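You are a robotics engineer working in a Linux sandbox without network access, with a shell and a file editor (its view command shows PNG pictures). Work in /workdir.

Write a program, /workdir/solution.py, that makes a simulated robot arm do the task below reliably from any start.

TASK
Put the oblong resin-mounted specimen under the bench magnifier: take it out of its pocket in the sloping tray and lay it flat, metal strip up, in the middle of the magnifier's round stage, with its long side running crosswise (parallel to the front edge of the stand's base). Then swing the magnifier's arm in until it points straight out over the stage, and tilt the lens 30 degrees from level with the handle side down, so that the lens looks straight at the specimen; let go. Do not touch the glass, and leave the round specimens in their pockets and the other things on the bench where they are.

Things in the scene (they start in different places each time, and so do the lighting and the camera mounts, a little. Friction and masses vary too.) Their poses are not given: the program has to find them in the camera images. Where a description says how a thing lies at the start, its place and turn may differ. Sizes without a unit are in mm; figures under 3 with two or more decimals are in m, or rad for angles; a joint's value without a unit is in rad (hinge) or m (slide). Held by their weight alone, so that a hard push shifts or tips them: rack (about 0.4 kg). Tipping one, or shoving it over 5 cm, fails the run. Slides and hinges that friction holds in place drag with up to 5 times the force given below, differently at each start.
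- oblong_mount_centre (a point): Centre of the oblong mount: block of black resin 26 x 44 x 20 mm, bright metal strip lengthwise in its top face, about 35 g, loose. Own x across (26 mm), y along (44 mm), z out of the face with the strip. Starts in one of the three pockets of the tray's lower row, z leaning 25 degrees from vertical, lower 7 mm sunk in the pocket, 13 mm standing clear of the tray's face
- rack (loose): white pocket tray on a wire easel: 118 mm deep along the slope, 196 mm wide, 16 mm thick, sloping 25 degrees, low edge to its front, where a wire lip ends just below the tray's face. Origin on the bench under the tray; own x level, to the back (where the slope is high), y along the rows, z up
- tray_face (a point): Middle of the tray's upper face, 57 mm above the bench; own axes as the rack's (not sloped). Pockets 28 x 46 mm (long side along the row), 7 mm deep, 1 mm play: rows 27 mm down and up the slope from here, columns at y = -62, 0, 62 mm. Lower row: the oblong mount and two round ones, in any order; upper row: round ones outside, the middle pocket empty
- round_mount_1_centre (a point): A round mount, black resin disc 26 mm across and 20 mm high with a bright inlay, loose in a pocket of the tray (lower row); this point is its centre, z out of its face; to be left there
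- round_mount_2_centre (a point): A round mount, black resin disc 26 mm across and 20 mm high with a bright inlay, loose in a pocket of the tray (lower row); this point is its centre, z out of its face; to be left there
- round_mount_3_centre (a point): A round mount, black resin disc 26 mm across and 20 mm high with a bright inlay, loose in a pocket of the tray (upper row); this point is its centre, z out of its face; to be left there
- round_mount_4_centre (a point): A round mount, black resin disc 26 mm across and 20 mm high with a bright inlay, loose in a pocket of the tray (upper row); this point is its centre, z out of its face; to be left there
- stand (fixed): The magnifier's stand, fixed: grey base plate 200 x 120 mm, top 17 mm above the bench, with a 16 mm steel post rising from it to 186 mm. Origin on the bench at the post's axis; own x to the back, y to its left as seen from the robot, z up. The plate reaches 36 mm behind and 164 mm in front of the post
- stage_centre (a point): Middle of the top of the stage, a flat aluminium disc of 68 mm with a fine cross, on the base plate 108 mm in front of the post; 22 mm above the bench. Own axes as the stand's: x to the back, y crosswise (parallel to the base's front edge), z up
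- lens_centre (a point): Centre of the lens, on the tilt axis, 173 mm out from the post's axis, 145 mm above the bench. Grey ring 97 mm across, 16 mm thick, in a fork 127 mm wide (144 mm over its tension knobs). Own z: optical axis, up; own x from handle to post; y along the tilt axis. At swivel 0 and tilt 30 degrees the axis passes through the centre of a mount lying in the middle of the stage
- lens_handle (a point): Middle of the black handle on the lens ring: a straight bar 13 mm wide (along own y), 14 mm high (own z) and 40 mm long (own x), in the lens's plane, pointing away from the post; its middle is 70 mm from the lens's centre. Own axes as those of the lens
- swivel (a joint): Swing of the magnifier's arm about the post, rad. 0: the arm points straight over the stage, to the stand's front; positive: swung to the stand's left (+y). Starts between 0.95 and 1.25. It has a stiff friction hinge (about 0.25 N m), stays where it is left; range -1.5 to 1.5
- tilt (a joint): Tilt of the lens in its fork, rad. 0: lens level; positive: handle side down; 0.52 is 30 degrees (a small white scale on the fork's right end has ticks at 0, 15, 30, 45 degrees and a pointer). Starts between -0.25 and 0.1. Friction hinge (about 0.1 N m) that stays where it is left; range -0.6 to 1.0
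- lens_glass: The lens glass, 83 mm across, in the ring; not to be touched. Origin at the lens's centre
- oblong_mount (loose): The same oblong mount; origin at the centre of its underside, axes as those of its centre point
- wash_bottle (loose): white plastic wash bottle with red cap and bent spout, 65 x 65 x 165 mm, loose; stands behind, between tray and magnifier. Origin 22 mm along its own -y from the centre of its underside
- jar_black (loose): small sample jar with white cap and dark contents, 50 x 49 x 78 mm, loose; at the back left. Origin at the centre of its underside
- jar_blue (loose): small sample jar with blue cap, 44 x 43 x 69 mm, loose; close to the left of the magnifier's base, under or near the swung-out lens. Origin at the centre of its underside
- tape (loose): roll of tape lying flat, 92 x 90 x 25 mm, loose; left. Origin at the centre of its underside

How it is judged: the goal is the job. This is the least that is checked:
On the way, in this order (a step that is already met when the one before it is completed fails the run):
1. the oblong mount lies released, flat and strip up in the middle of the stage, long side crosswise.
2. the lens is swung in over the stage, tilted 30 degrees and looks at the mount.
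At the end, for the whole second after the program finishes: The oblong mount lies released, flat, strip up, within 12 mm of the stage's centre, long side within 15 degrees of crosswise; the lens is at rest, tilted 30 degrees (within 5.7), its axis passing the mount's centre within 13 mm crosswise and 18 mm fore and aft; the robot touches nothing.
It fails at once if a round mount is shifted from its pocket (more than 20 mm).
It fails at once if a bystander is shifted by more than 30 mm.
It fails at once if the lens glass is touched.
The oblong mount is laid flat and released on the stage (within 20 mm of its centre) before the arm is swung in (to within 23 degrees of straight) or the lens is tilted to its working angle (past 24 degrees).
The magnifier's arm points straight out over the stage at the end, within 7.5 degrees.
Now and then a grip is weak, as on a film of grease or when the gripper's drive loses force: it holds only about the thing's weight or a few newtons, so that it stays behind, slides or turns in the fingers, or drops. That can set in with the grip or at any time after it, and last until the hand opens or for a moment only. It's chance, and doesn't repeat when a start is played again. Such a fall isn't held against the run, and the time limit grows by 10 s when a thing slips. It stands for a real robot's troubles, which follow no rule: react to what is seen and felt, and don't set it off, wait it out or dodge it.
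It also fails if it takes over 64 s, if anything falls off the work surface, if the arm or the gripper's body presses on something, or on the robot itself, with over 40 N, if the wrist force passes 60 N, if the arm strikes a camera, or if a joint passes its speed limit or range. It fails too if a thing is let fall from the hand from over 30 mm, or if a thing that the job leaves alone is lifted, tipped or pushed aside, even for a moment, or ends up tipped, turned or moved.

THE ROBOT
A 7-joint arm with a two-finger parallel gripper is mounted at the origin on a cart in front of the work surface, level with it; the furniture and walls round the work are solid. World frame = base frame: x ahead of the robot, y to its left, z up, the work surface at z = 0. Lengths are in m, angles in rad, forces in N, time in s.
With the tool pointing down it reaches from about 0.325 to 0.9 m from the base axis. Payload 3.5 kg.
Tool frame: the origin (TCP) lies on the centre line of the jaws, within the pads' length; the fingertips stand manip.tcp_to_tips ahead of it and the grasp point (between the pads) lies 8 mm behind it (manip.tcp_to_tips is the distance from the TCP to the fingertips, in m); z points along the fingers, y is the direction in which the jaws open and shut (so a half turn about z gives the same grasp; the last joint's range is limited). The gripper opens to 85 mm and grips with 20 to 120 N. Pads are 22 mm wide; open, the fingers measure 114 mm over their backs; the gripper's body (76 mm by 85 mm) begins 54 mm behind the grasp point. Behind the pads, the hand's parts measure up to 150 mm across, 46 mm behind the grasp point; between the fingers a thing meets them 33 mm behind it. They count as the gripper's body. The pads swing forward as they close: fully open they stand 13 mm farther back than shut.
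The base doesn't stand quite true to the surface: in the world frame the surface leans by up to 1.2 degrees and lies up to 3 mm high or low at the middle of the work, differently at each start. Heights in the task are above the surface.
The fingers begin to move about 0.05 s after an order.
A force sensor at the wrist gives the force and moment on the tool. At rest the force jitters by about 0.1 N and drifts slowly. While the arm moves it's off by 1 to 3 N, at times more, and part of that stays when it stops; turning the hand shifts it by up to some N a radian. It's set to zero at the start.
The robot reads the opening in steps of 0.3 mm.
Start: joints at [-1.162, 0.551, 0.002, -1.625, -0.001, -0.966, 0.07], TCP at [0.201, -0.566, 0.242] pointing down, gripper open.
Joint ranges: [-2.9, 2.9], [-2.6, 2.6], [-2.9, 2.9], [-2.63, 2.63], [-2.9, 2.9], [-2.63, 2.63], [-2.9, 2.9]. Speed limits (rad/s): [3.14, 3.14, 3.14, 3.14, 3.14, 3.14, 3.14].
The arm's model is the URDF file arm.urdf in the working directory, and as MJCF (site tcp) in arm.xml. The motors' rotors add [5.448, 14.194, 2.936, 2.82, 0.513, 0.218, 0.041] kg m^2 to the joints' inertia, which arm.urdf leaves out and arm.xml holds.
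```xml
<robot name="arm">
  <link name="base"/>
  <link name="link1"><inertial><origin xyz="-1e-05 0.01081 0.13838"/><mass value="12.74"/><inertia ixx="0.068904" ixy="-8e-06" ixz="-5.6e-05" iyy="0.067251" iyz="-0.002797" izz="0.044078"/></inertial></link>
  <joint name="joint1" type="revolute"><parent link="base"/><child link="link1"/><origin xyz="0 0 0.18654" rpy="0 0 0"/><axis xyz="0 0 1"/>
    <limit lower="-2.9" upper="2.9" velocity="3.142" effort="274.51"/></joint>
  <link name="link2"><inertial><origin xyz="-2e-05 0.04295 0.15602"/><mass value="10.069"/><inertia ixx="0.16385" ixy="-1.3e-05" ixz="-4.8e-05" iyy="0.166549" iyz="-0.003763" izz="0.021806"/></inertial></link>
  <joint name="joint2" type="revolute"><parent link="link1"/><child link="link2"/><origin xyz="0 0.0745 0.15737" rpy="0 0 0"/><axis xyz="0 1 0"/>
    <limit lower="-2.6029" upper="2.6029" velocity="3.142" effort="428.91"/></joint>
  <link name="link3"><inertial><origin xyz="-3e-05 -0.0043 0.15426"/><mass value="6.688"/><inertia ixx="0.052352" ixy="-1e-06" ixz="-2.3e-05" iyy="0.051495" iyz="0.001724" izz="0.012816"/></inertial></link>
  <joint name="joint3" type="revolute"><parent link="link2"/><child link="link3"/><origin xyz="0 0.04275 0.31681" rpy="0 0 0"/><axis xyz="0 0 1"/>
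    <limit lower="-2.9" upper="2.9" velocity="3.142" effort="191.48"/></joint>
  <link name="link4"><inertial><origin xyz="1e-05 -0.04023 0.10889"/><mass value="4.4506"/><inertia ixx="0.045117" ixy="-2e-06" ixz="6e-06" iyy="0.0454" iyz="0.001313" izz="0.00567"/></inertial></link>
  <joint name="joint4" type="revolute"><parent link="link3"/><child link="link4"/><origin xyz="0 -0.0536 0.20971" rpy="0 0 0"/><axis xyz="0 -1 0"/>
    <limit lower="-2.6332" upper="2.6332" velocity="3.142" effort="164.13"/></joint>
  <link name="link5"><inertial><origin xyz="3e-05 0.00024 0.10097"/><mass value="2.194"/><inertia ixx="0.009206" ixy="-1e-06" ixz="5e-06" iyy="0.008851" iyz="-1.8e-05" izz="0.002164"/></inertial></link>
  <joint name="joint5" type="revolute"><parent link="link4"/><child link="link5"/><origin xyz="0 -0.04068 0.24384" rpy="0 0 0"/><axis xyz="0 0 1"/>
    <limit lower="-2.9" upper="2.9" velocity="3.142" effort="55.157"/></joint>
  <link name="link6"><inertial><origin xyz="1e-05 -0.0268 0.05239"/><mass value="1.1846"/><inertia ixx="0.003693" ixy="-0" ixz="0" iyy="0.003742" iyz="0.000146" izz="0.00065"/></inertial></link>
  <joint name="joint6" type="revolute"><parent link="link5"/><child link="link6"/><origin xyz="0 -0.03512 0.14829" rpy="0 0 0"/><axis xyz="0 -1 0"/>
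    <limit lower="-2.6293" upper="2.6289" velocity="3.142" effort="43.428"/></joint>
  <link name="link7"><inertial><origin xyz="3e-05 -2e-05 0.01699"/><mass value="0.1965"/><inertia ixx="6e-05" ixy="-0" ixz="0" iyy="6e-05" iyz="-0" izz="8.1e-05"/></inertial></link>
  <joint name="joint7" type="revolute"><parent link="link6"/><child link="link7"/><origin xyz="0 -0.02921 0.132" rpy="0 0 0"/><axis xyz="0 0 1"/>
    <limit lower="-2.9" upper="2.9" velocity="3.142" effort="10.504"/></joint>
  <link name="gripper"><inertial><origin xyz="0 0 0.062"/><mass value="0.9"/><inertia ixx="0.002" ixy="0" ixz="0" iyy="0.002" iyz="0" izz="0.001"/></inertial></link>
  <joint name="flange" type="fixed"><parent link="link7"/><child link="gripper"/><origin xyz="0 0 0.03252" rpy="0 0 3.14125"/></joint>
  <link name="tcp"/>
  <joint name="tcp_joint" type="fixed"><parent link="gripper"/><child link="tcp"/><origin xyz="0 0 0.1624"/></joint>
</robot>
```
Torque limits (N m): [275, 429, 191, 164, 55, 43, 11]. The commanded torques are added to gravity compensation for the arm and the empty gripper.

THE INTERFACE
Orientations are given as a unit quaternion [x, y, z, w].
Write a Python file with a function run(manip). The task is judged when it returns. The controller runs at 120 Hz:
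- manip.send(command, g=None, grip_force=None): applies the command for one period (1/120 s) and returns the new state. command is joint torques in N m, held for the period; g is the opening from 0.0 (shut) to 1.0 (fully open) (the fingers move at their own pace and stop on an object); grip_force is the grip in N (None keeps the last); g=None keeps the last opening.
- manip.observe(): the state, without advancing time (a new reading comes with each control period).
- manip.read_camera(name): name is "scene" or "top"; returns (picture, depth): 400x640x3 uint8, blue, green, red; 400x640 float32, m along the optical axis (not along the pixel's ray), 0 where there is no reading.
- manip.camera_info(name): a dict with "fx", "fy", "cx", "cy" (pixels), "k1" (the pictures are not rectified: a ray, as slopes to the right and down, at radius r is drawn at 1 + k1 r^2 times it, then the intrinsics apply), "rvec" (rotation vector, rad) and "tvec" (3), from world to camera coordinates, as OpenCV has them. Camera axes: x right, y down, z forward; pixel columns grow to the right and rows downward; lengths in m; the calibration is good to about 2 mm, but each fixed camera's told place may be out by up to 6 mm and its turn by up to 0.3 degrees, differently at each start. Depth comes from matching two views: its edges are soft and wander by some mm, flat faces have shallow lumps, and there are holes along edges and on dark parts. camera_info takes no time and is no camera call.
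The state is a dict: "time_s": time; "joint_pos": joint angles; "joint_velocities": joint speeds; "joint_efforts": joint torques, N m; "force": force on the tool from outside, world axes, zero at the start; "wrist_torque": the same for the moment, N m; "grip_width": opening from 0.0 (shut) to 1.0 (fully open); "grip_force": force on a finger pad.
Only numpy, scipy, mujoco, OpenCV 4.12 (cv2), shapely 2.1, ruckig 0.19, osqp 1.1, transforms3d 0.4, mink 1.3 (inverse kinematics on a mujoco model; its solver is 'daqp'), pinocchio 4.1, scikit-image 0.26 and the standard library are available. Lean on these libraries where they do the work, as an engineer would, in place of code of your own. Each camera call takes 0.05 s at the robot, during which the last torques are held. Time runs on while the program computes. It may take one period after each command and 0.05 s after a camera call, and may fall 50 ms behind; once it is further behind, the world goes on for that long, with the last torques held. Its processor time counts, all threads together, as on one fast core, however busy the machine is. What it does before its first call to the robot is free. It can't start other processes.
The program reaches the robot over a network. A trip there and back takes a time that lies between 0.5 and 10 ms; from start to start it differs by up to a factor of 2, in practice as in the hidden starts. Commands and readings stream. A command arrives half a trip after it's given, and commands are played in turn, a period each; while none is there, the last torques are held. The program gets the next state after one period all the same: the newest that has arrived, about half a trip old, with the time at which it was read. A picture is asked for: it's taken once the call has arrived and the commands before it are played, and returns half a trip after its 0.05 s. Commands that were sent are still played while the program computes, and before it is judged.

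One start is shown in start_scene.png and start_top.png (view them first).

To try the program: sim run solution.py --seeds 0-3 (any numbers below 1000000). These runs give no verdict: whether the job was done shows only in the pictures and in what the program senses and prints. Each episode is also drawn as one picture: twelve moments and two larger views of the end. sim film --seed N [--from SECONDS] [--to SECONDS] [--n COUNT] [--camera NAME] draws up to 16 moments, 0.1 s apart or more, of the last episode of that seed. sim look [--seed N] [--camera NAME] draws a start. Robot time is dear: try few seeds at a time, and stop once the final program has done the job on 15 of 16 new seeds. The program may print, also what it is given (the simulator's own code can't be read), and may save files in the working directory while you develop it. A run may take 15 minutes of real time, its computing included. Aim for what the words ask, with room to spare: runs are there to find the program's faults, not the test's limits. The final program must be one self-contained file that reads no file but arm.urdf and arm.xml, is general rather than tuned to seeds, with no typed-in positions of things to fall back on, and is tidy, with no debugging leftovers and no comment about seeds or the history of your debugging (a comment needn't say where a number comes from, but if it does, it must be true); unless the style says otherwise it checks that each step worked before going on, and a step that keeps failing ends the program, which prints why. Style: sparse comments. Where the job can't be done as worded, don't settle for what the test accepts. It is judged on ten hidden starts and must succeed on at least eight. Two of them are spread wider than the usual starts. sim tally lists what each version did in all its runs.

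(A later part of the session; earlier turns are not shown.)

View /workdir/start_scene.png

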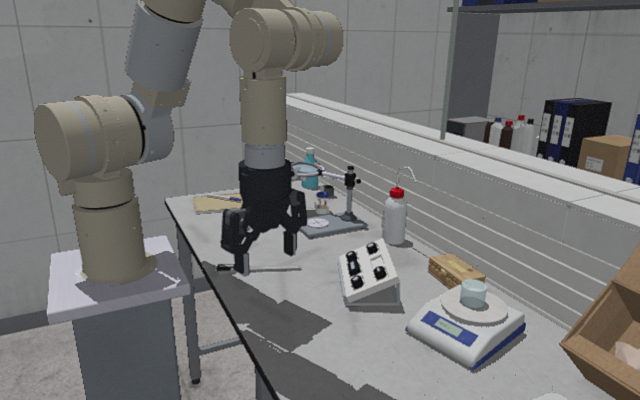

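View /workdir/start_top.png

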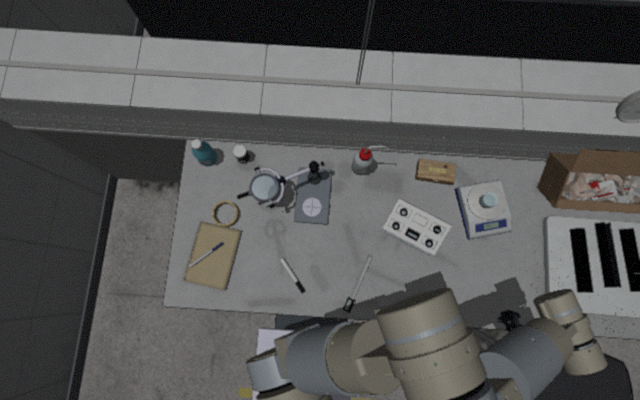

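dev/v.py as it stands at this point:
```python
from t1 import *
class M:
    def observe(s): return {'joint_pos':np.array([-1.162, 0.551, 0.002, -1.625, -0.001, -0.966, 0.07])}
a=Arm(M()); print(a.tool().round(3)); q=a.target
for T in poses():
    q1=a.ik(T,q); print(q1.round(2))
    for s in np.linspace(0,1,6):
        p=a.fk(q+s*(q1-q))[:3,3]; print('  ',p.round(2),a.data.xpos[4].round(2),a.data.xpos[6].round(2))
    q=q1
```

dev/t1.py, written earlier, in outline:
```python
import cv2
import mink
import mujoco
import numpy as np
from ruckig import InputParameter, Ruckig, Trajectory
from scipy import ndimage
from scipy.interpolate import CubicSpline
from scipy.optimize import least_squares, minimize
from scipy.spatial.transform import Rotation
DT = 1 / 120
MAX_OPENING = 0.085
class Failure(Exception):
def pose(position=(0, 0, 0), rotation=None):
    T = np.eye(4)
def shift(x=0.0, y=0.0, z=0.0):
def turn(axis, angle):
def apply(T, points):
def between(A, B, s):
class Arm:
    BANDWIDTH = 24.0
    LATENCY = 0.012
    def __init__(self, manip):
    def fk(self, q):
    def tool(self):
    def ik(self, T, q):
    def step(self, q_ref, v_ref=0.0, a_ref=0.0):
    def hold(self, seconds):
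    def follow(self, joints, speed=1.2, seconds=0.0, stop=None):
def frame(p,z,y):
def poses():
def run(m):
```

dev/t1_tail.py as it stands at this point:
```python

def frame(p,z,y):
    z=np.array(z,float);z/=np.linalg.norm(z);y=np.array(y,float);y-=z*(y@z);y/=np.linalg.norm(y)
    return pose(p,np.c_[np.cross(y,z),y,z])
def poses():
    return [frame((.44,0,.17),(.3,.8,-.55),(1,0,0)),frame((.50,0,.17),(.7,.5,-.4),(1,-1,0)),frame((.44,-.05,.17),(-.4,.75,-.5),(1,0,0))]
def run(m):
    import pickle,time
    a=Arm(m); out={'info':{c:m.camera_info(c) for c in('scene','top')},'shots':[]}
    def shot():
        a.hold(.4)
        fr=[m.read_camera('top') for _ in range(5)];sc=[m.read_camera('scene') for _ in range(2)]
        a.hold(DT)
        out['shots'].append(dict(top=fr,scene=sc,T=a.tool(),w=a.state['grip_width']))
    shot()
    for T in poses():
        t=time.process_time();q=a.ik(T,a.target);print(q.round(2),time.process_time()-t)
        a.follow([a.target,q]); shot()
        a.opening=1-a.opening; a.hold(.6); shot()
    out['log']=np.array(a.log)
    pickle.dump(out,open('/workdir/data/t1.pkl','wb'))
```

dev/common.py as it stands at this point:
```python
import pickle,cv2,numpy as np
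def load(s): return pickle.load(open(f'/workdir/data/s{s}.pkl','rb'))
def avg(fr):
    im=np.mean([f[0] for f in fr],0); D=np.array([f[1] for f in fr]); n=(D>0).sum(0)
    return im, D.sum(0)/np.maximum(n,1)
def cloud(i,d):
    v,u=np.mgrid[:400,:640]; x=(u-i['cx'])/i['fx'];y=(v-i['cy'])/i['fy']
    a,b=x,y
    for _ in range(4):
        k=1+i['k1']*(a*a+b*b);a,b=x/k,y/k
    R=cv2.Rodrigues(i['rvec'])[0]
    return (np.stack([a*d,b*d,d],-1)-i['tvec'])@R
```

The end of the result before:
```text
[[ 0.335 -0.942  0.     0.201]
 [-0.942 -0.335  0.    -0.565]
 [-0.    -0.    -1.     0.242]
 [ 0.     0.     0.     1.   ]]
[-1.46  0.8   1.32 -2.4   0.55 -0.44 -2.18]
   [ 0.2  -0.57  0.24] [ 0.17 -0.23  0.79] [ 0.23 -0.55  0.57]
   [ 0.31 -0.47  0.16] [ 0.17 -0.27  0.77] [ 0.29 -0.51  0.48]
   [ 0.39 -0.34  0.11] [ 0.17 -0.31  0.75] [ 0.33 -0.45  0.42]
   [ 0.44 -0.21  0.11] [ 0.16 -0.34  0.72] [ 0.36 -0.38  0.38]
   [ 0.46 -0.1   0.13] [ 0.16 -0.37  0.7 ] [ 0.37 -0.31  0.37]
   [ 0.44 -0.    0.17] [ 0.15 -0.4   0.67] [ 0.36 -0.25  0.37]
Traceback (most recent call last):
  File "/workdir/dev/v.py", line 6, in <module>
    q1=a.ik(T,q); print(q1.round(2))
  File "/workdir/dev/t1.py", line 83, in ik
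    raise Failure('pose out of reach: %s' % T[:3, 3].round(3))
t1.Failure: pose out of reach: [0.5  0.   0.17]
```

```bash
cd /workdir; python - <<'E'
import re
s=open('dev/t1_tail.py').read()
s=re.sub(r"    return \[frame.*", "    return [frame((.46,-.04,.20),(0,.87,-.5),(-1,0,0)),frame((.46,-.04,.20),(-.5,.7,-.5),(-1,0,0)),frame((.48,-.04,.20),(.35,.8,-.5),(-1,0,0))]",s)
open('dev/t1_tail.py','w').write(s)
E
cat dev/arm.py dev/t1_tail.py > dev/t1.py; python dev/v.py
```

```text
[[ 0.335 -0.942  0.     0.201]
 [-0.942 -0.335  0.    -0.565]
 [-0.    -0.    -1.     0.242]
 [ 0.     0.     0.     1.   ]]
[-0.76  0.75  0.28 -1.81  0.71 -1.31  0.62]
   [ 0.2  -0.57  0.24] [ 0.17 -0.23  0.79] [ 0.23 -0.55  0.57]
   [ 0.29 -0.47  0.2 ] [ 0.2  -0.23  0.78] [ 0.29 -0.52  0.53]
   [ 0.35 -0.37  0.18] [ 0.22 -0.23  0.77] [ 0.35 -0.48  0.49]
   [ 0.41 -0.26  0.17] [ 0.25 -0.23  0.75] [ 0.4  -0.44  0.45]
   [ 0.44 -0.15  0.18] [ 0.28 -0.22  0.74] [ 0.45 -0.38  0.41]
   [ 0.46 -0.04  0.2 ] [ 0.31 -0.21  0.72] [ 0.48 -0.31  0.38]
[-0.54  0.87  0.31 -1.51  0.38 -1.65  0.92]
   [ 0.46 -0.04  0.2 ] [ 0.31 -0.21  0.72] [ 0.48 -0.31  0.38]
   [ 0.46 -0.04  0.2 ] [ 0.33 -0.2   0.71] [ 0.52 -0.31  0.38]
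   [ 0.46 -0.03  0.2 ] [ 0.34 -0.19  0.7 ] [ 0.55 -0.3   0.38]
   [ 0.46 -0.03  0.2 ] [ 0.36 -0.18  0.69] [ 0.58 -0.28  0.38]
   [ 0.46 -0.04  0.2 ] [ 0.37 -0.17  0.68] [ 0.61 -0.27  0.38]
   [ 0.46 -0.04  0.2 ] [ 0.39 -0.16  0.67] [ 0.64 -0.25  0.38]
[-0.84  0.68  0.25 -2.01  1.03 -1.09  0.34]
   [ 0.46 -0.04  0.2 ] [ 0.39 -0.16  0.67] [ 0.64 -0.25  0.38]
   [ 0.46 -0.03  0.2 ] [ 0.37 -0.17  0.69] [ 0.59 -0.27  0.37]
   [ 0.46 -0.02  0.2 ] [ 0.34 -0.19  0.7 ] [ 0.54 -0.29  0.37]
   [ 0.47 -0.02  0.2 ] [ 0.32 -0.2   0.72] [ 0.49 -0.3   0.37]
   [ 0.48 -0.02  0.2 ] [ 0.3  -0.21  0.73] [ 0.44 -0.3   0.37]
   [ 0.48 -0.04  0.2 ] [ 0.28 -0.21  0.74] [ 0.39 -0.3   0.38]
```

```bash
cd /workdir; sim run dev/t1.py --seeds 0; cat > dev/v.py <<'E'
from common import *
d=pickle.load(open('data/t1.pkl','rb'));L=d['log'];np.set_printoptions(precision=2,suppress=True,linewidth=200)
for r in L[::14]: print('%.2f'%r[0],(r[15:22]-r[1:8])*1e3,r[22:29],r[29:34])
ims=[]
for s in d['shots'][1:]:
    im,D=avg(s['top']);ims.append(cv2.resize(np.clip(im[150:330,220:460]*1.6,0,255).astype('u1'),None,fx=3,fy=3,interpolation=cv2.INTER_CUBIC))
cv2.imwrite('pics/a.png',np.vstack([np.hstack(ims[i:i+2]) for i in range(0,6,2)]))
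E
python dev/v.py
```

View /workdir/pics/a.png

```text
seed 0: stopped at 10.47 s: the program stopped with an error, or used up its computing time (10.47 s)
  peaks (forces smoothed over 0.04 s; joint_speed as a share of its limit): {'wrist_N': 2.54, 'joint_speed': 0.38}
  printed:
    Traceback (most recent call last):
      File "/workdir/dev/t1.py", line 144, in run
        pickle.dump(out,open('/workdir/data/t1.pkl','wb'))
        ~~~~~~~~~~~^^^^^^^^^^^^^^^^^^^^^^^^^^^^^^^^^^^^^^^
    OSError: [Errno 27] File too large
    [-0.76  0.75  0.28 -1.81  0.71 -1.31  0.62] 0.0
    [-0.54  0.87  0.31 -1.51  0.38 -1.65  0.92] 0.0
    [-0.84  0.68  0.25 -2.01  1.03 -1.09  0.34] 0.0
seed 0 drawn, picture: /workdir/pics/film_9_0.png
1 run
Traceback (most recent call last):
  File "/workdir/dev/v.py", line 2, in <module>
    d=pickle.load(open('data/t1.pkl','rb'));L=d['log'];np.set_printoptions(precision=2,suppress=True,linewidth=200)
_pickle.UnpicklingError: pickle data was truncated
```

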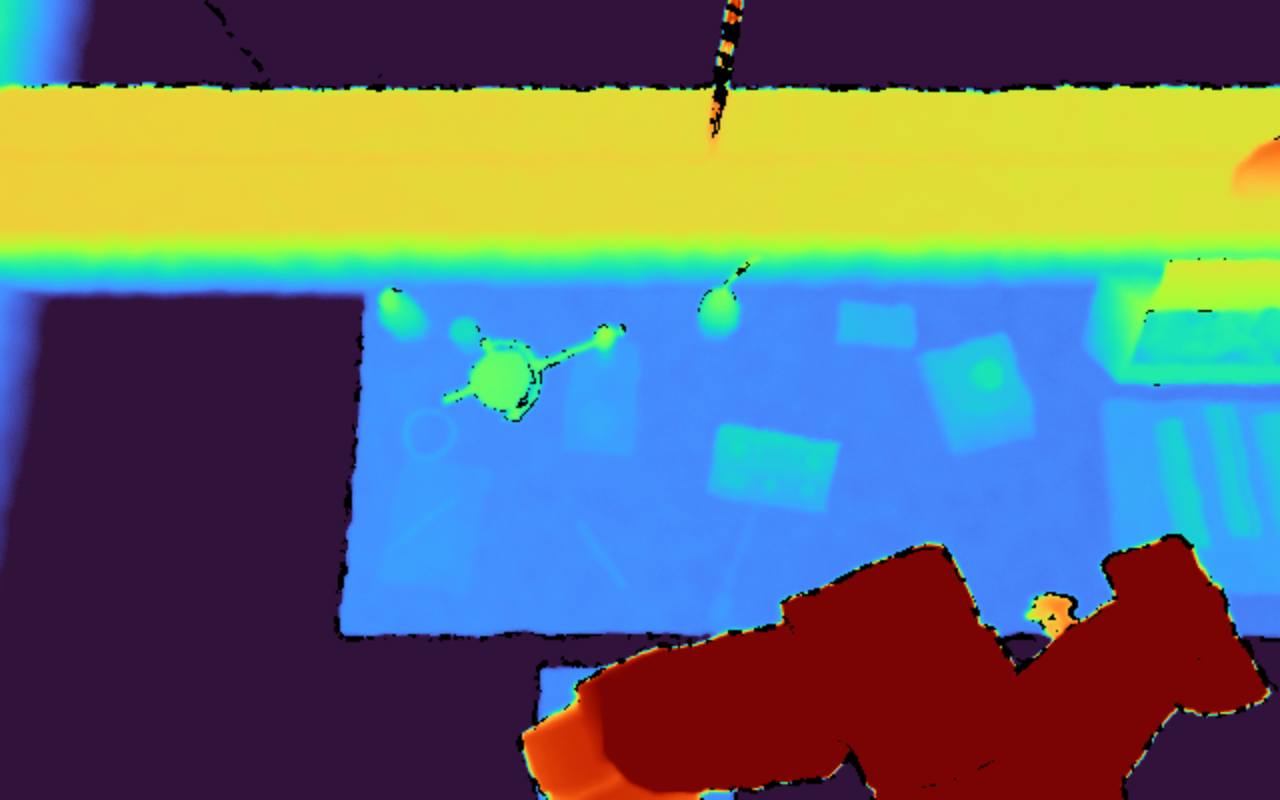

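```bash
cd /workdir; ls -la data/t1.pkl; python - <<'E'
s=open('dev/t1_tail.py').read()
s=s.replace("top=fr,scene=sc","top=av(fr),scene=av(sc)").replace("def run(m):","""def av(fr):
    D=np.array([f[1] for f in fr]); return [(np.mean([f[0] for f in fr],0).astype('f2'), D.sum(0)/np.maximum((D>0).sum(0),1).astype('f4'))]
def run(m):""")
open('dev/t1_tail.py','w').write(s)
E
cat dev/arm.py dev/t1_tail.py > dev/t1.py
```

View /workdir/pics/film_9_0.png

```text
-rw-r--r-- 1 agent agent 67108864 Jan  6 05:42 data/t1.pkl
```

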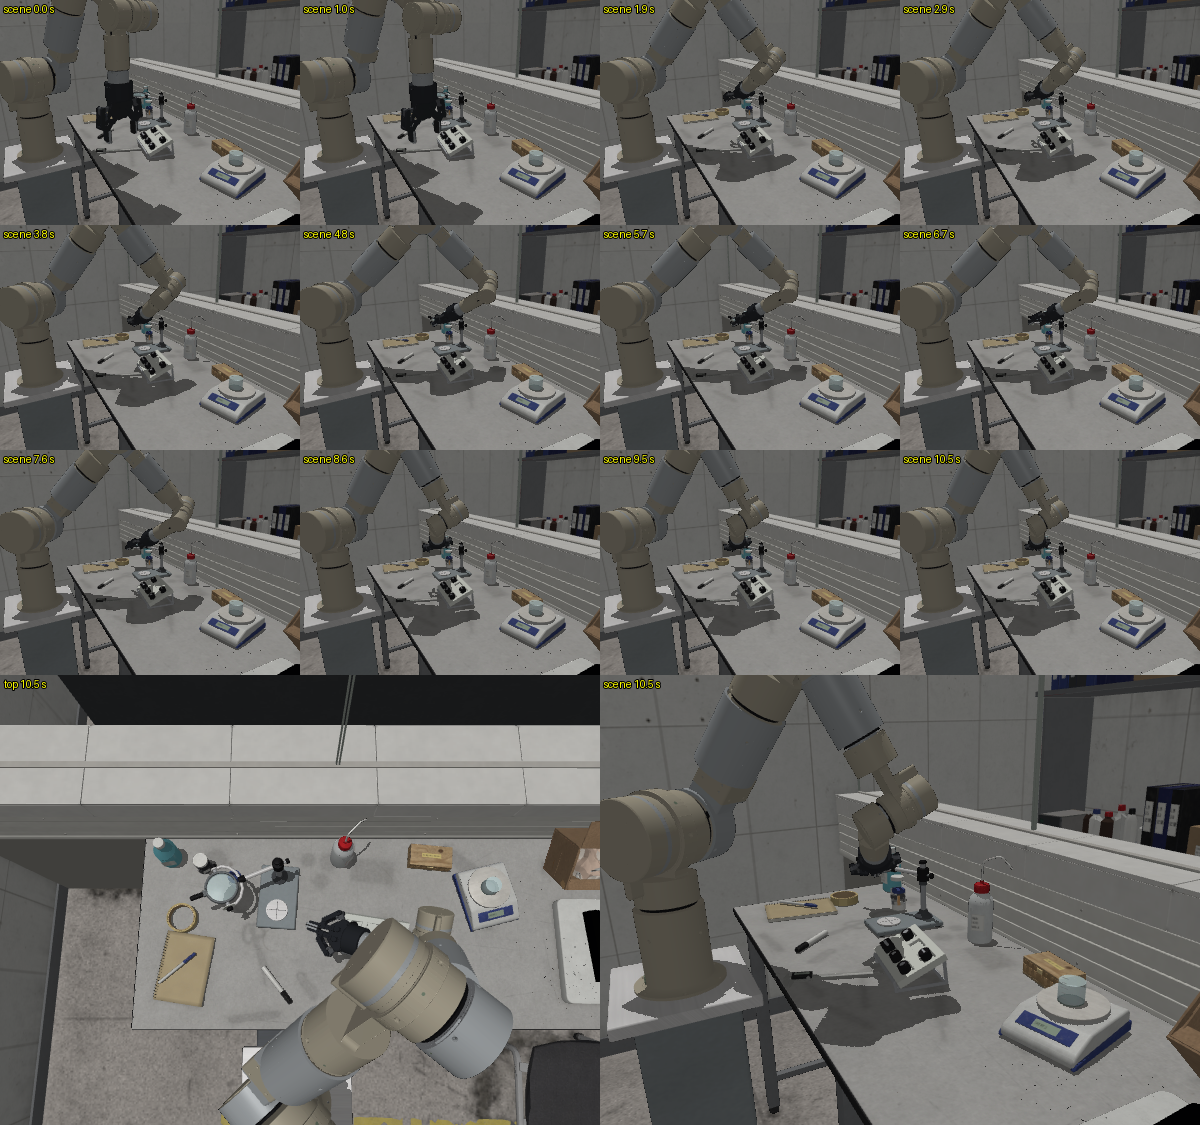

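```bash
cd /workdir; sim run dev/t1.py --seeds 0; sed -i 's/im=np.mean(\[f\[0\] for f in fr\],0)/im=np.mean([f[0].astype("f4") for f in fr],0)/' dev/common.py; sed -i 's/im\[150:330,220:460\]/im[180:290,270:430]/; s/fx=3,fy=3/fx=5,fy=5/' dev/v.py; python dev/v.py
```

View /workdir/pics/a.png

```text
seed 0: ran (11.77 s)
  peaks (forces smoothed over 0.04 s; joint_speed as a share of its limit): {'wrist_N': 2.54, 'joint_speed': 0.38}
  printed:
    [-0.76  0.75  0.28 -1.81  0.71 -1.31  0.62] 0.0
    [-0.54  0.87  0.31 -1.51  0.38 -1.65  0.92] 0.004001203000000064
    [-0.84  0.68  0.25 -2.01  1.03 -1.09  0.34] 0.003821152999999855
seed 0 drawn, picture: /workdir/pics/film_10_0.png
1 run
0.00 [0. 0. 0. 0. 0. 0. 0.] [ 0.88  0.74  0.44 -0.03  0.   -0.04 -0.  ] [0. 0. 0. 1. 0.]
0.12 [-0.08  0.01 -0.02  0.01 -0.03 -0.02  0.02] [-0.51  1.16  0.01 -0.4   0.03 -0.01  0.  ] [ 0.16  0.03 -0.05  1.    0.  ]
0.23 [-0.08 -0.   -0.02  0.01  0.   -0.04  0.01] [-0.44  0.48 -0.1   0.17  0.03 -0.01 -0.  ] [-0.01  0.01 -0.07  1.    0.  ]
0.35 [-0.04 -0.01 -0.01 -0.01 -0.01 -0.03  0.03] [-0.35  1.24 -0.06  0.    0.01 -0.03  0.  ] [ 0.07  0.14 -0.01  1.    0.  ]
0.82 [ 0.03  0.02  0.07 -0.07  0.16 -0.12  0.16] [ 4.94  7.91  3.15 -1.91  0.95 -0.24  0.05] [-0.01 -0.03 -0.05  1.    0.  ]
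0.94 [ 1.12  0.48  1.38 -0.72  1.77 -2.29  3.75] [18.24 18.47 10.18 -5.54  2.88 -1.01  0.23] [-2.37 -2.19  0.26  1.    0.  ]
1.06 [-0.08 -0.05  0.23 -0.28  1.24 -1.85  3.54] [18.78 17.57  9.8  -5.38  3.21 -1.09  0.26] [-1.57 -0.47  0.83  1.    0.  ]
1.18 [ 0.21 -0.04  0.25 -0.28  1.31 -1.1   2.36] [20.66 17.84  9.74 -5.81  3.47 -1.26  0.28] [-1.09 -3.34  0.87  1.    0.  ]
1.29 [-0.45 -0.17 -0.26 -0.14  1.2  -0.69  1.86] [10.19  8.19  5.32 -4.41  2.36 -1.16  0.25] [-1.34 -2.11 -0.23  1.    0.  ]
1.41 [-0.06  0.08  0.12 -0.11  0.95 -0.3   1.18] [ 2.21  3.17  1.97 -2.47  1.18 -0.86  0.2 ] [ 0.53  1.46 -1.47  1.    0.  ]
1.52 [-0.14  0.09  0.06  0.05  0.41 -0.07  0.48] [-6.94 -6.56 -2.13  0.18 -0.15 -0.48  0.14] [0.65 2.58 0.47 1.   0.  ]
1.64 [ 0.07  0.24  0.15  0.03 -0.25  0.09 -0.46] [-12.12 -10.56  -3.75   1.26  -0.89  -0.21   0.08] [1.89 2.05 3.13 1.   0.  ]
1.76 [ 0.24  0.07  0.16  0.04 -0.79  0.28 -1.15] [-12.23 -11.79  -3.46   1.43  -1.11  -0.11   0.05] [0.64 2.12 0.06 1.   0.  ]
1.88 [ 0.36  0.12  0.13  0.11 -1.12  0.43 -1.49] [-3.49 -2.3  -0.16 -0.02 -0.16 -0.3   0.07] [0.77 0.5  1.03 1.   0.  ]
1.99 [ 0.14 -0.04 -0.04  0.08 -0.95  0.31 -1.31] [ 2.94  3.42  3.09 -1.45  0.58 -0.49  0.1 ] [ 0.5  -0.35  0.8   1.    0.  ]
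2.11 [-0.32 -0.08 -0.23  0.11 -0.95  0.31 -1.32] [ 3.17  4.75  2.55 -1.52  0.46 -0.46  0.09] [ 0.41 -0.37  0.74  1.    0.  ]
2.23 [-0.21 -0.06 -0.16  0.11 -0.94  0.33 -1.32] [ 2.38  3.04  2.34 -1.79  0.26 -0.46  0.07] [ 0.34 -0.39  0.8   1.    0.  ]
2.34 [-0.23 -0.06 -0.19  0.11 -0.92  0.32 -1.33] [ 1.52  3.48  2.11 -1.04  0.09 -0.39  0.05] [ 0.47 -0.36  0.7   1.    0.  ]
2.82 [-0.2  -0.07 -0.17  0.11 -0.92  0.34 -1.31] [ 0.58  1.61  1.29 -0.97 -0.18 -0.38  0.03] [ 0.53 -0.41  0.57  0.99  0.  ]
2.93 [-0.24 -0.07 -0.17  0.11 -0.94  0.3  -1.32] [ 0.33  3.49  1.49 -0.97 -0.36 -0.37  0.01] [ 0.51 -0.47  0.69  0.8   0.  ]
3.05 [-0.22 -0.07 -0.18  0.12 -0.92  0.32 -1.31] [ 0.01  2.38  1.11 -0.95 -0.48 -0.28 -0.01] [ 0.49 -0.46  0.66  0.6   0.  ]
3.17 [-0.23 -0.08 -0.17  0.11 -0.92  0.29 -1.32] [-2.08  1.5   0.43 -0.55 -0.75 -0.28 -0.03] [ 0.35 -0.4   0.59  0.39  0.  ]
3.28 [-0.23 -0.07 -0.19  0.12 -0.92  0.31 -1.32] [-2.92  1.5   0.41 -0.51 -0.84 -0.22 -0.04] [ 0.43 -0.39  0.7   0.18  0.  ]
3.40 [-0.22 -0.08 -0.17  0.12 -0.27  0.31 -1.32] [-3.59  1.12 -0.27 -0.6  -0.76 -0.22 -0.07] [ 0.39 -0.51  0.77  0.    0.  ]
3.52 [-0.19 -0.07 -0.2   0.11 -0.04  0.32 -1.32] [-3.15 -0.68 -0.55 -0.37 -0.75 -0.18 -0.08] [ 0.37 -0.42  0.67  0.    0.  ]
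3.63 [-0.08 -0.07 -0.19  0.1   0.05  0.31 -1.32] [-3.34 -0.93 -1.02  0.22 -0.74 -0.11 -0.1 ] [ 0.27 -0.43  0.56  0.    0.  ]
3.75 [ 0.05 -0.07 -0.18  0.12  0.06  0.31 -1.32] [-2.72 -0.97 -0.36  0.01 -0.73 -0.11 -0.12] [ 0.43 -0.43  0.63  0.    0.  ]
4.22 [ 0.89  0.32  0.21  0.71 -0.11 -1.03  0.39] [11.21 15.05  3.49  6.3  -1.51 -0.85  0.05] [ 0.28 -0.75  0.91  0.    0.  ]
4.34 [ 0.98  0.27  1.07  0.66 -0.54 -1.99  7.76] [20.54 21.87  6.59 10.27 -2.35 -1.22  0.29] [-0.54 -1.05  0.43  0.    0.  ]
4.46 [ 0.03  0.06  0.34  0.51 -1.23 -1.75  5.98] [14.09 15.82  4.71  7.13 -2.1  -1.04  0.25] [ 0.67 -0.08  0.35  0.    0.  ]
4.58 [-0.03 -0.1   0.06  0.42 -1.16 -1.3   3.13] [ 5.14  4.53  3.22  2.69 -1.32 -0.7   0.19] [ 0.41 -0.14  0.38  0.    0.  ]
4.69 [-0.15  0.03 -0.08  0.3  -0.57 -0.75  1.28] [-4.71 -5.57  1.21 -2.54 -0.36 -0.42  0.12] [ 0.16 -1.01  0.99  0.    0.  ]
4.81 [-0.16  0.04 -0.06  0.02  0.12 -0.04 -0.12] [-13.49 -13.12  -0.5   -6.9    0.35  -0.12   0.04] [ 0.75 -0.44  0.5   0.    0.  ]
4.92 [ 0.53  0.15  0.4  -0.41  1.12  0.9  -1.21] [-4.55 -3.96  1.56 -2.81  0.03 -0.23  0.07] [ 0.7  -0.1   0.89  0.    0.  ]
5.04 [ 0.06  0.09  0.16 -0.34  1.12  0.92 -1.29] [ 2.61  4.    2.68  1.4  -0.58 -0.43  0.11] [ 0.17 -0.16  0.52  0.    0.  ]
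5.16 [-0.2  -0.02 -0.1  -0.36  1.16  0.95 -1.33] [ 3.42  2.75  2.76  1.02 -0.35 -0.36  0.09] [ 0.01 -0.21  0.47  0.    0.  ]
5.28 [-0.18 -0.01 -0.11 -0.4   1.17  0.95 -1.28] [ 2.03  4.08  2.5   0.49 -0.12 -0.27  0.07] [ 0.18 -0.2   0.68  0.    0.  ]
5.39 [-0.19 -0.08 -0.14 -0.37  1.18  0.93 -1.3 ] [ 2.28  3.11  2.33  0.26  0.17 -0.19  0.05] [ 0.17 -0.09  0.66  0.    0.  ]
5.86 [-0.19 -0.07 -0.14 -0.35  1.15  0.94 -1.31] [ 2.71  1.61  2.61 -0.43  0.32 -0.12  0.03] [ 0.25 -0.04  0.68  0.01  0.  ]
5.97 [-0.2  -0.07 -0.13 -0.35  1.16  0.94 -1.31] [ 0.81  2.28  2.13 -0.85  0.52 -0.04  0.01] [ 0.22 -0.11  0.73  0.2   0.  ]
6.09 [-0.18 -0.08 -0.09 -0.36  1.16  0.96 -1.29] [ 1.05  2.31  1.81 -1.19  0.79  0.02 -0.  ] [ 0.33 -0.24  0.73  0.4   0.  ]
6.21 [-0.18 -0.08 -0.12 -0.36  0.96  0.94 -1.32] [ 0.59  4.23  1.85 -1.71  0.75  0.11 -0.02] [ 0.18 -0.27  0.71  0.61  0.  ]
6.33 [-0.19 -0.07 -0.13 -0.33  0.44  0.95 -1.31] [-0.35  1.3   1.54 -2.02  0.77  0.16 -0.04] [ 0.19 -0.28  0.75  0.81  0.  ]
6.44 [-0.17 -0.07 -0.13 -0.17  0.16  0.94 -1.31] [-1.61  1.47  0.98 -1.43  0.7   0.3  -0.06] [ 0.31 -0.19  0.73  0.99  0.  ]
6.56 [-0.16 -0.07 -0.12 -0.13  0.17  0.94 -1.32] [-1.58  0.8   0.95 -1.94  0.82  0.34 -0.08] [ 0.18 -0.29  0.58  1.    0.  ]
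6.67 [-0.17 -0.06 -0.13 -0.1   0.17  0.95 -1.33] [-2.07  0.1   0.54 -1.7   0.86  0.46 -0.09] [ 0.23 -0.1   0.76  1.    0.  ]
6.79 [-0.18 -0.06 -0.12  0.02  0.17  0.94 -1.3 ] [-2.49  0.45  0.67 -1.43  0.83  0.54 -0.11] [ 0.25 -0.08  0.65  1.    0.  ]
7.27 [-0.25 -0.3  -0.43 -0.04 -0.1   0.71 -1.1 ] [-10.02 -11.53  -2.58  -4.87   1.38   0.74  -0.17] [0.22 0.03 0.54 1.   0.  ]
7.38 [-0.12 -0.26 -1.4  -0.09  0.17  0.49 -0.79] [-15.45 -20.19  -6.02  -8.9    2.36   1.02  -0.25] [ 0.76 -0.09  0.98  1.    0.  ]
7.50 [ 0.36 -0.09 -0.65 -0.22  1.    0.76 -1.35] [-14.1  -16.5   -4.88  -9.72   2.8    1.14  -0.29] [ 0.45 -0.21  1.    1.    0.  ]
7.62 [ 0.02  0.04 -0.27 -0.35  1.26  0.9  -1.78] [-12.08 -14.44  -4.76  -7.88   2.47   1.08  -0.29] [ 0.4  -0.16  0.3   1.    0.  ]
7.73 [ 0.18  0.15  0.12 -0.4   1.24  0.74 -1.56] [-4.46 -6.55 -2.65 -4.    1.72  0.84 -0.24] [-0.17  0.56  1.16  1.    0.  ]
7.85 [-0.17  0.04 -0.02 -0.18  0.68  0.36 -0.88] [ 1.92  2.72 -1.74  0.66  0.75  0.57 -0.17] [ 0.84 -0.06  1.45  1.    0.  ]
7.97 [-0.12 -0.03  0.07 -0.03  0.09 -0.09  0.04] [ 7.7   8.2  -0.23  4.8  -0.02  0.2  -0.09] [ 0.01 -0.45  1.31  1.    0.  ]
8.08 [-0.21 -0.04 -0.15  0.29 -0.77 -0.66  1.13] [ 6.41 11.05 -0.57  6.06 -0.36  0.13 -0.05] [ 0.11 -0.2   1.27  1.    0.  ]
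8.20 [-0.01 -0.15 -0.06  0.36 -1.24 -0.94  1.67] [ 3.26  4.21 -1.36  3.35 -0.13  0.19 -0.06] [-0.26 -0.6   1.1   1.    0.  ]
8.32 [-0.01 -0.07 -0.09  0.33 -1.19 -0.82  1.57] [-2.43 -4.5  -2.62 -0.82  0.63  0.46 -0.11] [ 0.31 -0.6   1.17  1.    0.  ]
8.43 [ 0.22 -0.08  0.06  0.3  -1.18 -0.81  1.56] [-2.73 -5.15 -2.5  -1.1   0.41  0.4  -0.09] [ 0.23 -0.77  1.22  1.    0.  ]
8.55 [ 0.16  0.04  0.04  0.3  -1.17 -0.82  1.57] [-2.46 -3.48 -2.34 -0.91  0.14  0.32 -0.06] [ 0.31 -0.62  1.12  1.    0.  ]
8.67 [ 0.2   0.03  0.05  0.29 -1.2  -0.83  1.57] [-2.02 -1.45 -2.77 -0.3  -0.07  0.25 -0.04] [ 0.36 -0.76  1.11  1.    0.  ]
9.14 [ 0.19  0.04  0.05  0.3  -1.19 -0.84  1.54] [-2.19 -2.81 -2.61 -0.31 -0.23  0.2  -0.02] [ 0.37 -0.51  1.24  1.    0.  ]
9.26 [ 0.18  0.06  0.05  0.29 -1.2  -0.82  1.56] [-0.55 -3.51 -2.21 -0.1  -0.46  0.12  0.  ] [ 0.31 -0.62  1.16  0.86  0.  ]
9.38 [ 0.19  0.06  0.04  0.29 -1.17 -0.85  1.55] [-1.21 -3.41 -2.44  0.47 -0.66  0.06  0.02] [ 0.46 -0.58  1.19  0.66  0.  ]
9.49 [ 0.19  0.07  0.06  0.31 -1.17 -0.84  1.55] [ 0.76 -2.99 -1.93  0.77 -0.86 -0.    0.05] [ 0.36 -0.68  1.17  0.45  0.  ]
9.61 [ 0.2   0.05  0.06  0.31 -0.59 -0.83  1.56] [ 1.02 -1.99 -1.61  1.16 -0.74 -0.1   0.07] [ 0.53 -0.72  1.29  0.24  0.  ]
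9.72 [ 0.18  0.05  0.06  0.29 -0.27 -0.83  1.56] [ 1.37 -2.32 -1.62  1.14 -0.76 -0.18  0.09] [ 0.3  -0.63  1.05  0.03  0.  ]
9.84 [ 0.18  0.04  0.06  0.3  -0.11 -0.83  1.55] [ 1.7  -2.48 -1.6   1.87 -0.79 -0.24  0.11] [ 0.4  -0.74  1.23  0.    0.  ]
9.96 [ 0.18  0.06  0.06  0.22 -0.1  -0.83  1.54] [ 2.08 -1.09 -1.2   1.61 -0.72 -0.33  0.13] [ 0.37 -0.74  1.2   0.    0.  ]
10.07 [ 0.19  0.04  0.05  0.06 -0.09 -0.85  0.8 ] [ 2.81 -2.57 -1.44  1.77 -0.76 -0.37  0.11] [ 0.26 -0.67  1.29  0.    0.  ]
```

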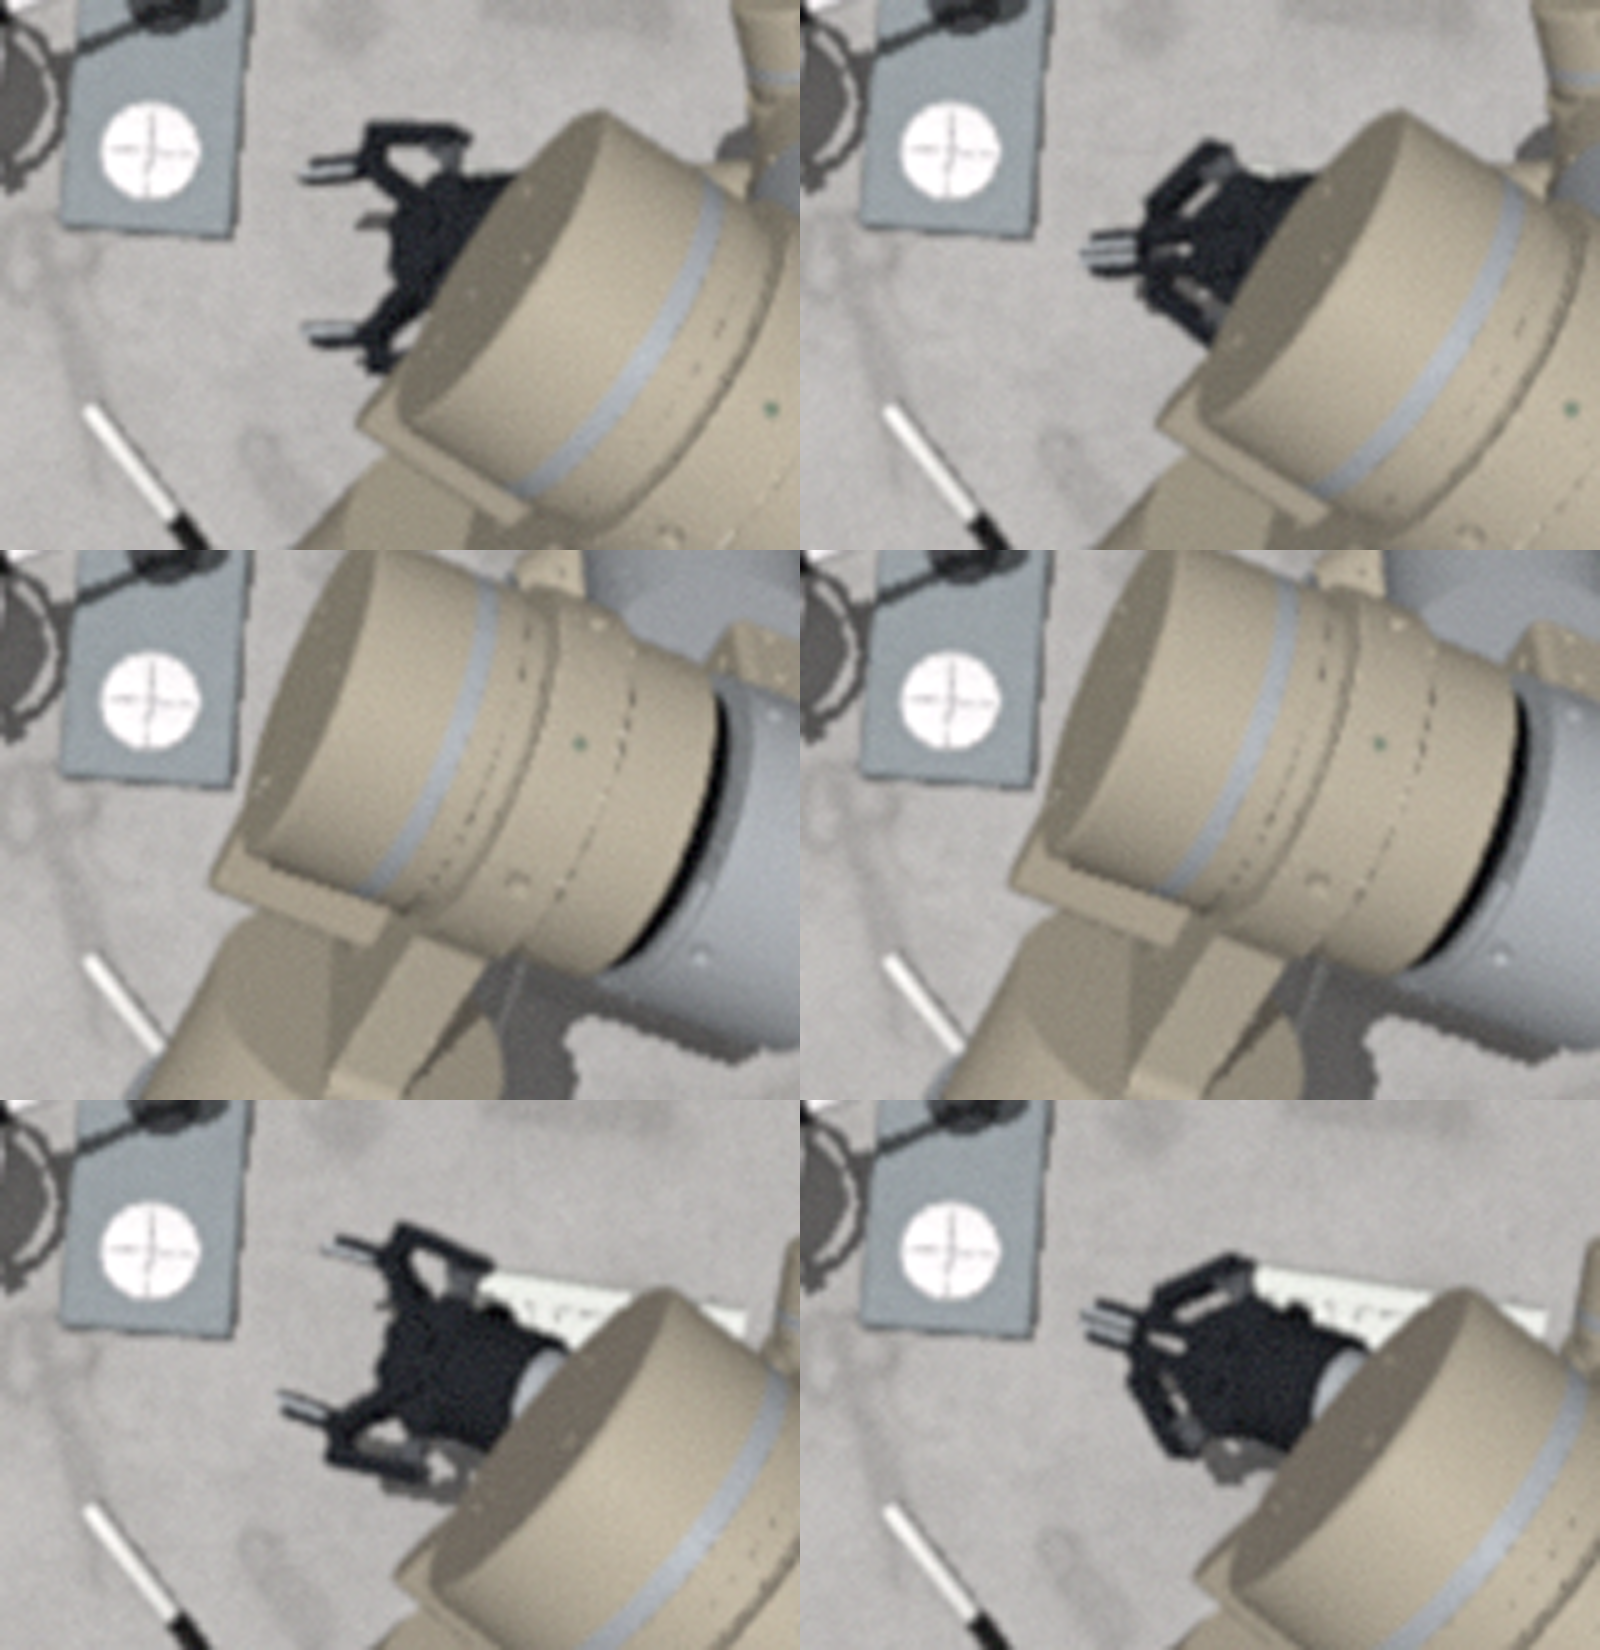

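```bash
cd /workdir; cat > dev/v.py <<'E'
from common import *
sl=[]
for s in range(8):
    d=load(s); im,D=avg(d['top']); P=cloud(d['info']['top'],D)
    v,u=np.mgrid[:400,:640];o=[]
    for v0 in range(150,320,8):
      for u0 in range(190,520,8):
        m=(u-u0)**2+(v-v0)**2<11.5**2
        Q=P[m]
        if abs(Q[:,2]).max()>.02 or Q[:,2].std()>.0022: continue
        c=np.linalg.lstsq(np.c_[Q[:,:2],np.ones(len(Q))],Q[:,2],rcond=None)[0];o.append(c[:2])
    print(s,len(o),np.degrees(np.std(o,0)).round(2))
E
python dev/v.py
python - <<'E'
import re
s=open('/workdir/dev/t1_tail.py').read()
s=re.sub(r"def poses\(\):\n.*\n", '''def poses(eye=np.array([.295,-.023,1.405])):
    out=[]
    for az in (65,90,45):
        p=np.array([.46,.0,.23]);x=(p-eye)/np.linalg.norm(p-eye);z=np.array([np.cos(np.radians(az)),np.sin(np.radians(az)),0]);z-=x*(x@z);z/=np.linalg.norm(z)
        out.append(pose(p,np.c_[x,np.cross(z,x),z]))
    return out
''',s)
s=s.replace("        a.opening=1-a.opening; a.hold(.6); shot()\n","")
open('/workdir/dev/t1_tail.py','w').write(s)
E
cat dev/arm.py dev/t1_tail.py > dev/t1.py
cat > dev/v2.py <<'E'
from t1 import *
class M:
    def observe(s): return {'joint_pos':np.array([-1.162, 0.551, 0.002, -1.625, -0.001, -0.966, 0.07])}
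a=Arm(M()); q=a.target
for T in poses():
    print(T.round(2))
    q1=a.ik(T,q); print(q1.round(2))
    for s in np.linspace(0,1,6):
        p=a.fk(q+s*(q1-q))[:3,3]; print('  ',p.round(2),a.data.xpos[4].round(2),a.data.xpos[6].round(2))
    q=q1
E
python dev/v2.py
```

```text
0 233 [1.66 1.6 ]
1 222 [1.59 1.63]
2 170 [1.35 1.66]
3 180 [1.6 1.7]
4 255 [1.62 1.58]
5 184 [1.6  1.64]
6 221 [1.6  1.61]
7 214 [1.52 1.67]
[[ 0.14 -0.9   0.41  0.46]
 [ 0.02  0.42  0.91  0.  ]
 [-0.99 -0.12  0.08  0.23]
 [ 0.    0.    0.    1.  ]]
[-1.1   1.03  0.48 -2.09  1.13 -1.3   0.12]
   [ 0.2  -0.57  0.24] [ 0.17 -0.23  0.79] [ 0.23 -0.55  0.57]
   [ 0.28 -0.43  0.16] [ 0.19 -0.27  0.76] [ 0.27 -0.53  0.47]
   [ 0.34 -0.3   0.12] [ 0.21 -0.3   0.73] [ 0.3  -0.49  0.39]
   [ 0.39 -0.17  0.13] [ 0.23 -0.33  0.69] [ 0.33 -0.44  0.31]
   [ 0.43 -0.07  0.17] [ 0.25 -0.36  0.64] [ 0.34 -0.38  0.25]
   [0.46 0.   0.23] [ 0.27 -0.38  0.6 ] [ 0.35 -0.31  0.21]
[[ 0.14 -0.99 -0.    0.46]
 [ 0.02  0.    1.    0.  ]
 [-0.99 -0.14  0.02  0.23]
 [ 0.    0.    0.    1.  ]]
[-0.93  1.    0.51 -1.81  0.83 -1.52  0.42]
   [0.46 0.   0.23] [ 0.27 -0.38  0.6 ] [ 0.35 -0.31  0.21]
   [0.46 0.   0.23] [ 0.29 -0.37  0.6 ] [ 0.38 -0.31  0.21]
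   [0.46 0.   0.23] [ 0.3  -0.36  0.6 ] [ 0.4  -0.32  0.22]
   [0.46 0.   0.23] [ 0.31 -0.35  0.6 ] [ 0.43 -0.32  0.22]
   [0.46 0.   0.23] [ 0.32 -0.34  0.6 ] [ 0.46 -0.33  0.23]
   [ 0.46 -0.    0.23] [ 0.33 -0.33  0.61] [ 0.49 -0.33  0.24]
[[ 0.14 -0.7   0.7   0.46]
 [ 0.02  0.7   0.71  0.  ]
 [-0.99 -0.09  0.11  0.23]
 [ 0.    0.    0.    1.  ]]
[-1.16  1.13  0.41 -2.32  1.44 -1.28 -0.29]
   [ 0.46 -0.    0.23] [ 0.33 -0.33  0.61] [ 0.49 -0.33  0.24]
   [0.46 0.01 0.24] [ 0.32 -0.35  0.59] [ 0.44 -0.32  0.22]
   [0.46 0.01 0.24] [ 0.3  -0.37  0.58] [ 0.39 -0.31  0.2 ]
   [0.46 0.01 0.24] [ 0.29 -0.38  0.57] [ 0.34 -0.29  0.19]
   [0.46 0.01 0.24] [ 0.27 -0.4   0.56] [ 0.3  -0.27  0.18]
   [ 0.46 -0.    0.23] [ 0.26 -0.42  0.55] [ 0.25 -0.25  0.19]
```

```bash
cd /workdir; python - <<'E'
s=open('/workdir/dev/t1_tail.py').read()
s=s.replace("""t=time.process_time();q=a.ik(T,a.target);print(q.round(2),time.process_time()-t)
        a.follow([a.target,q]); shot()""","""A=a.fk(a.target);J=[a.target]
        for s in np.linspace(0,1,13)[1:]: J.append(a.ik(between(A,T,s),J[-1]))
        print(J[-1].round(2));a.follow(J); shot()""")
open('/workdir/dev/t1_tail.py','w').write(s)
E
cat dev/arm.py dev/t1_tail.py > dev/t1.py; sim run dev/t1.py --seeds 0
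cat > dev/v.py <<'E'
from common import *
d=pickle.load(open('data/t1.pkl','rb'));i=d['info']['top']
K=np.array([[i['fx'],0,i['cx']],[0,i['fy'],i['cy']],[0,0,1]])
ims=[]
for s in d['shots'][1:]:
    im,D=avg(s['top']);T=s['T']
    z,y=np.mgrid[.03:-.14:-.00025,-.085:.085:.00025]
    P=np.stack([0*y,y,z],-1).reshape(-1,3)@T[:3,:3].T+T[:3,3]
    uv=cv2.projectPoints(P,i['rvec'],i['tvec'],K,np.array([i['k1'],0,0,0]))[0].reshape(*y.shape,2).astype('f4')
    r=cv2.remap(im,uv[...,0],uv[...,1],cv2.INTER_CUBIC);ims.append(r)
pickle.dump(ims,open('data/hand.pkl','wb'))
o=np.clip(np.hstack(ims)*1.6,0,255).astype('u1');o[::40,::4]=(0,0,255);o[::4,20::40]=(0,0,255)
cv2.imwrite('pics/a.png',o)
E
python dev/v.py
```

View /workdir/pics/a.png

```text
seed 0: ran (8.6 s)
  peaks (forces smoothed over 0.04 s; joint_speed as a share of its limit): {'wrist_N': 1.37, 'joint_speed': 0.33}
  printed:
    [-0.96  1.02  0.3  -2.05  1.18 -1.45  0.06]
    [-0.76  1.01  0.25 -1.74  0.92 -1.66  0.31]
    [-0.91  1.13  0.09 -2.24  1.47 -1.58 -0.31]
seed 0 drawn, picture: /workdir/pics/film_11_0.png
1 run
```

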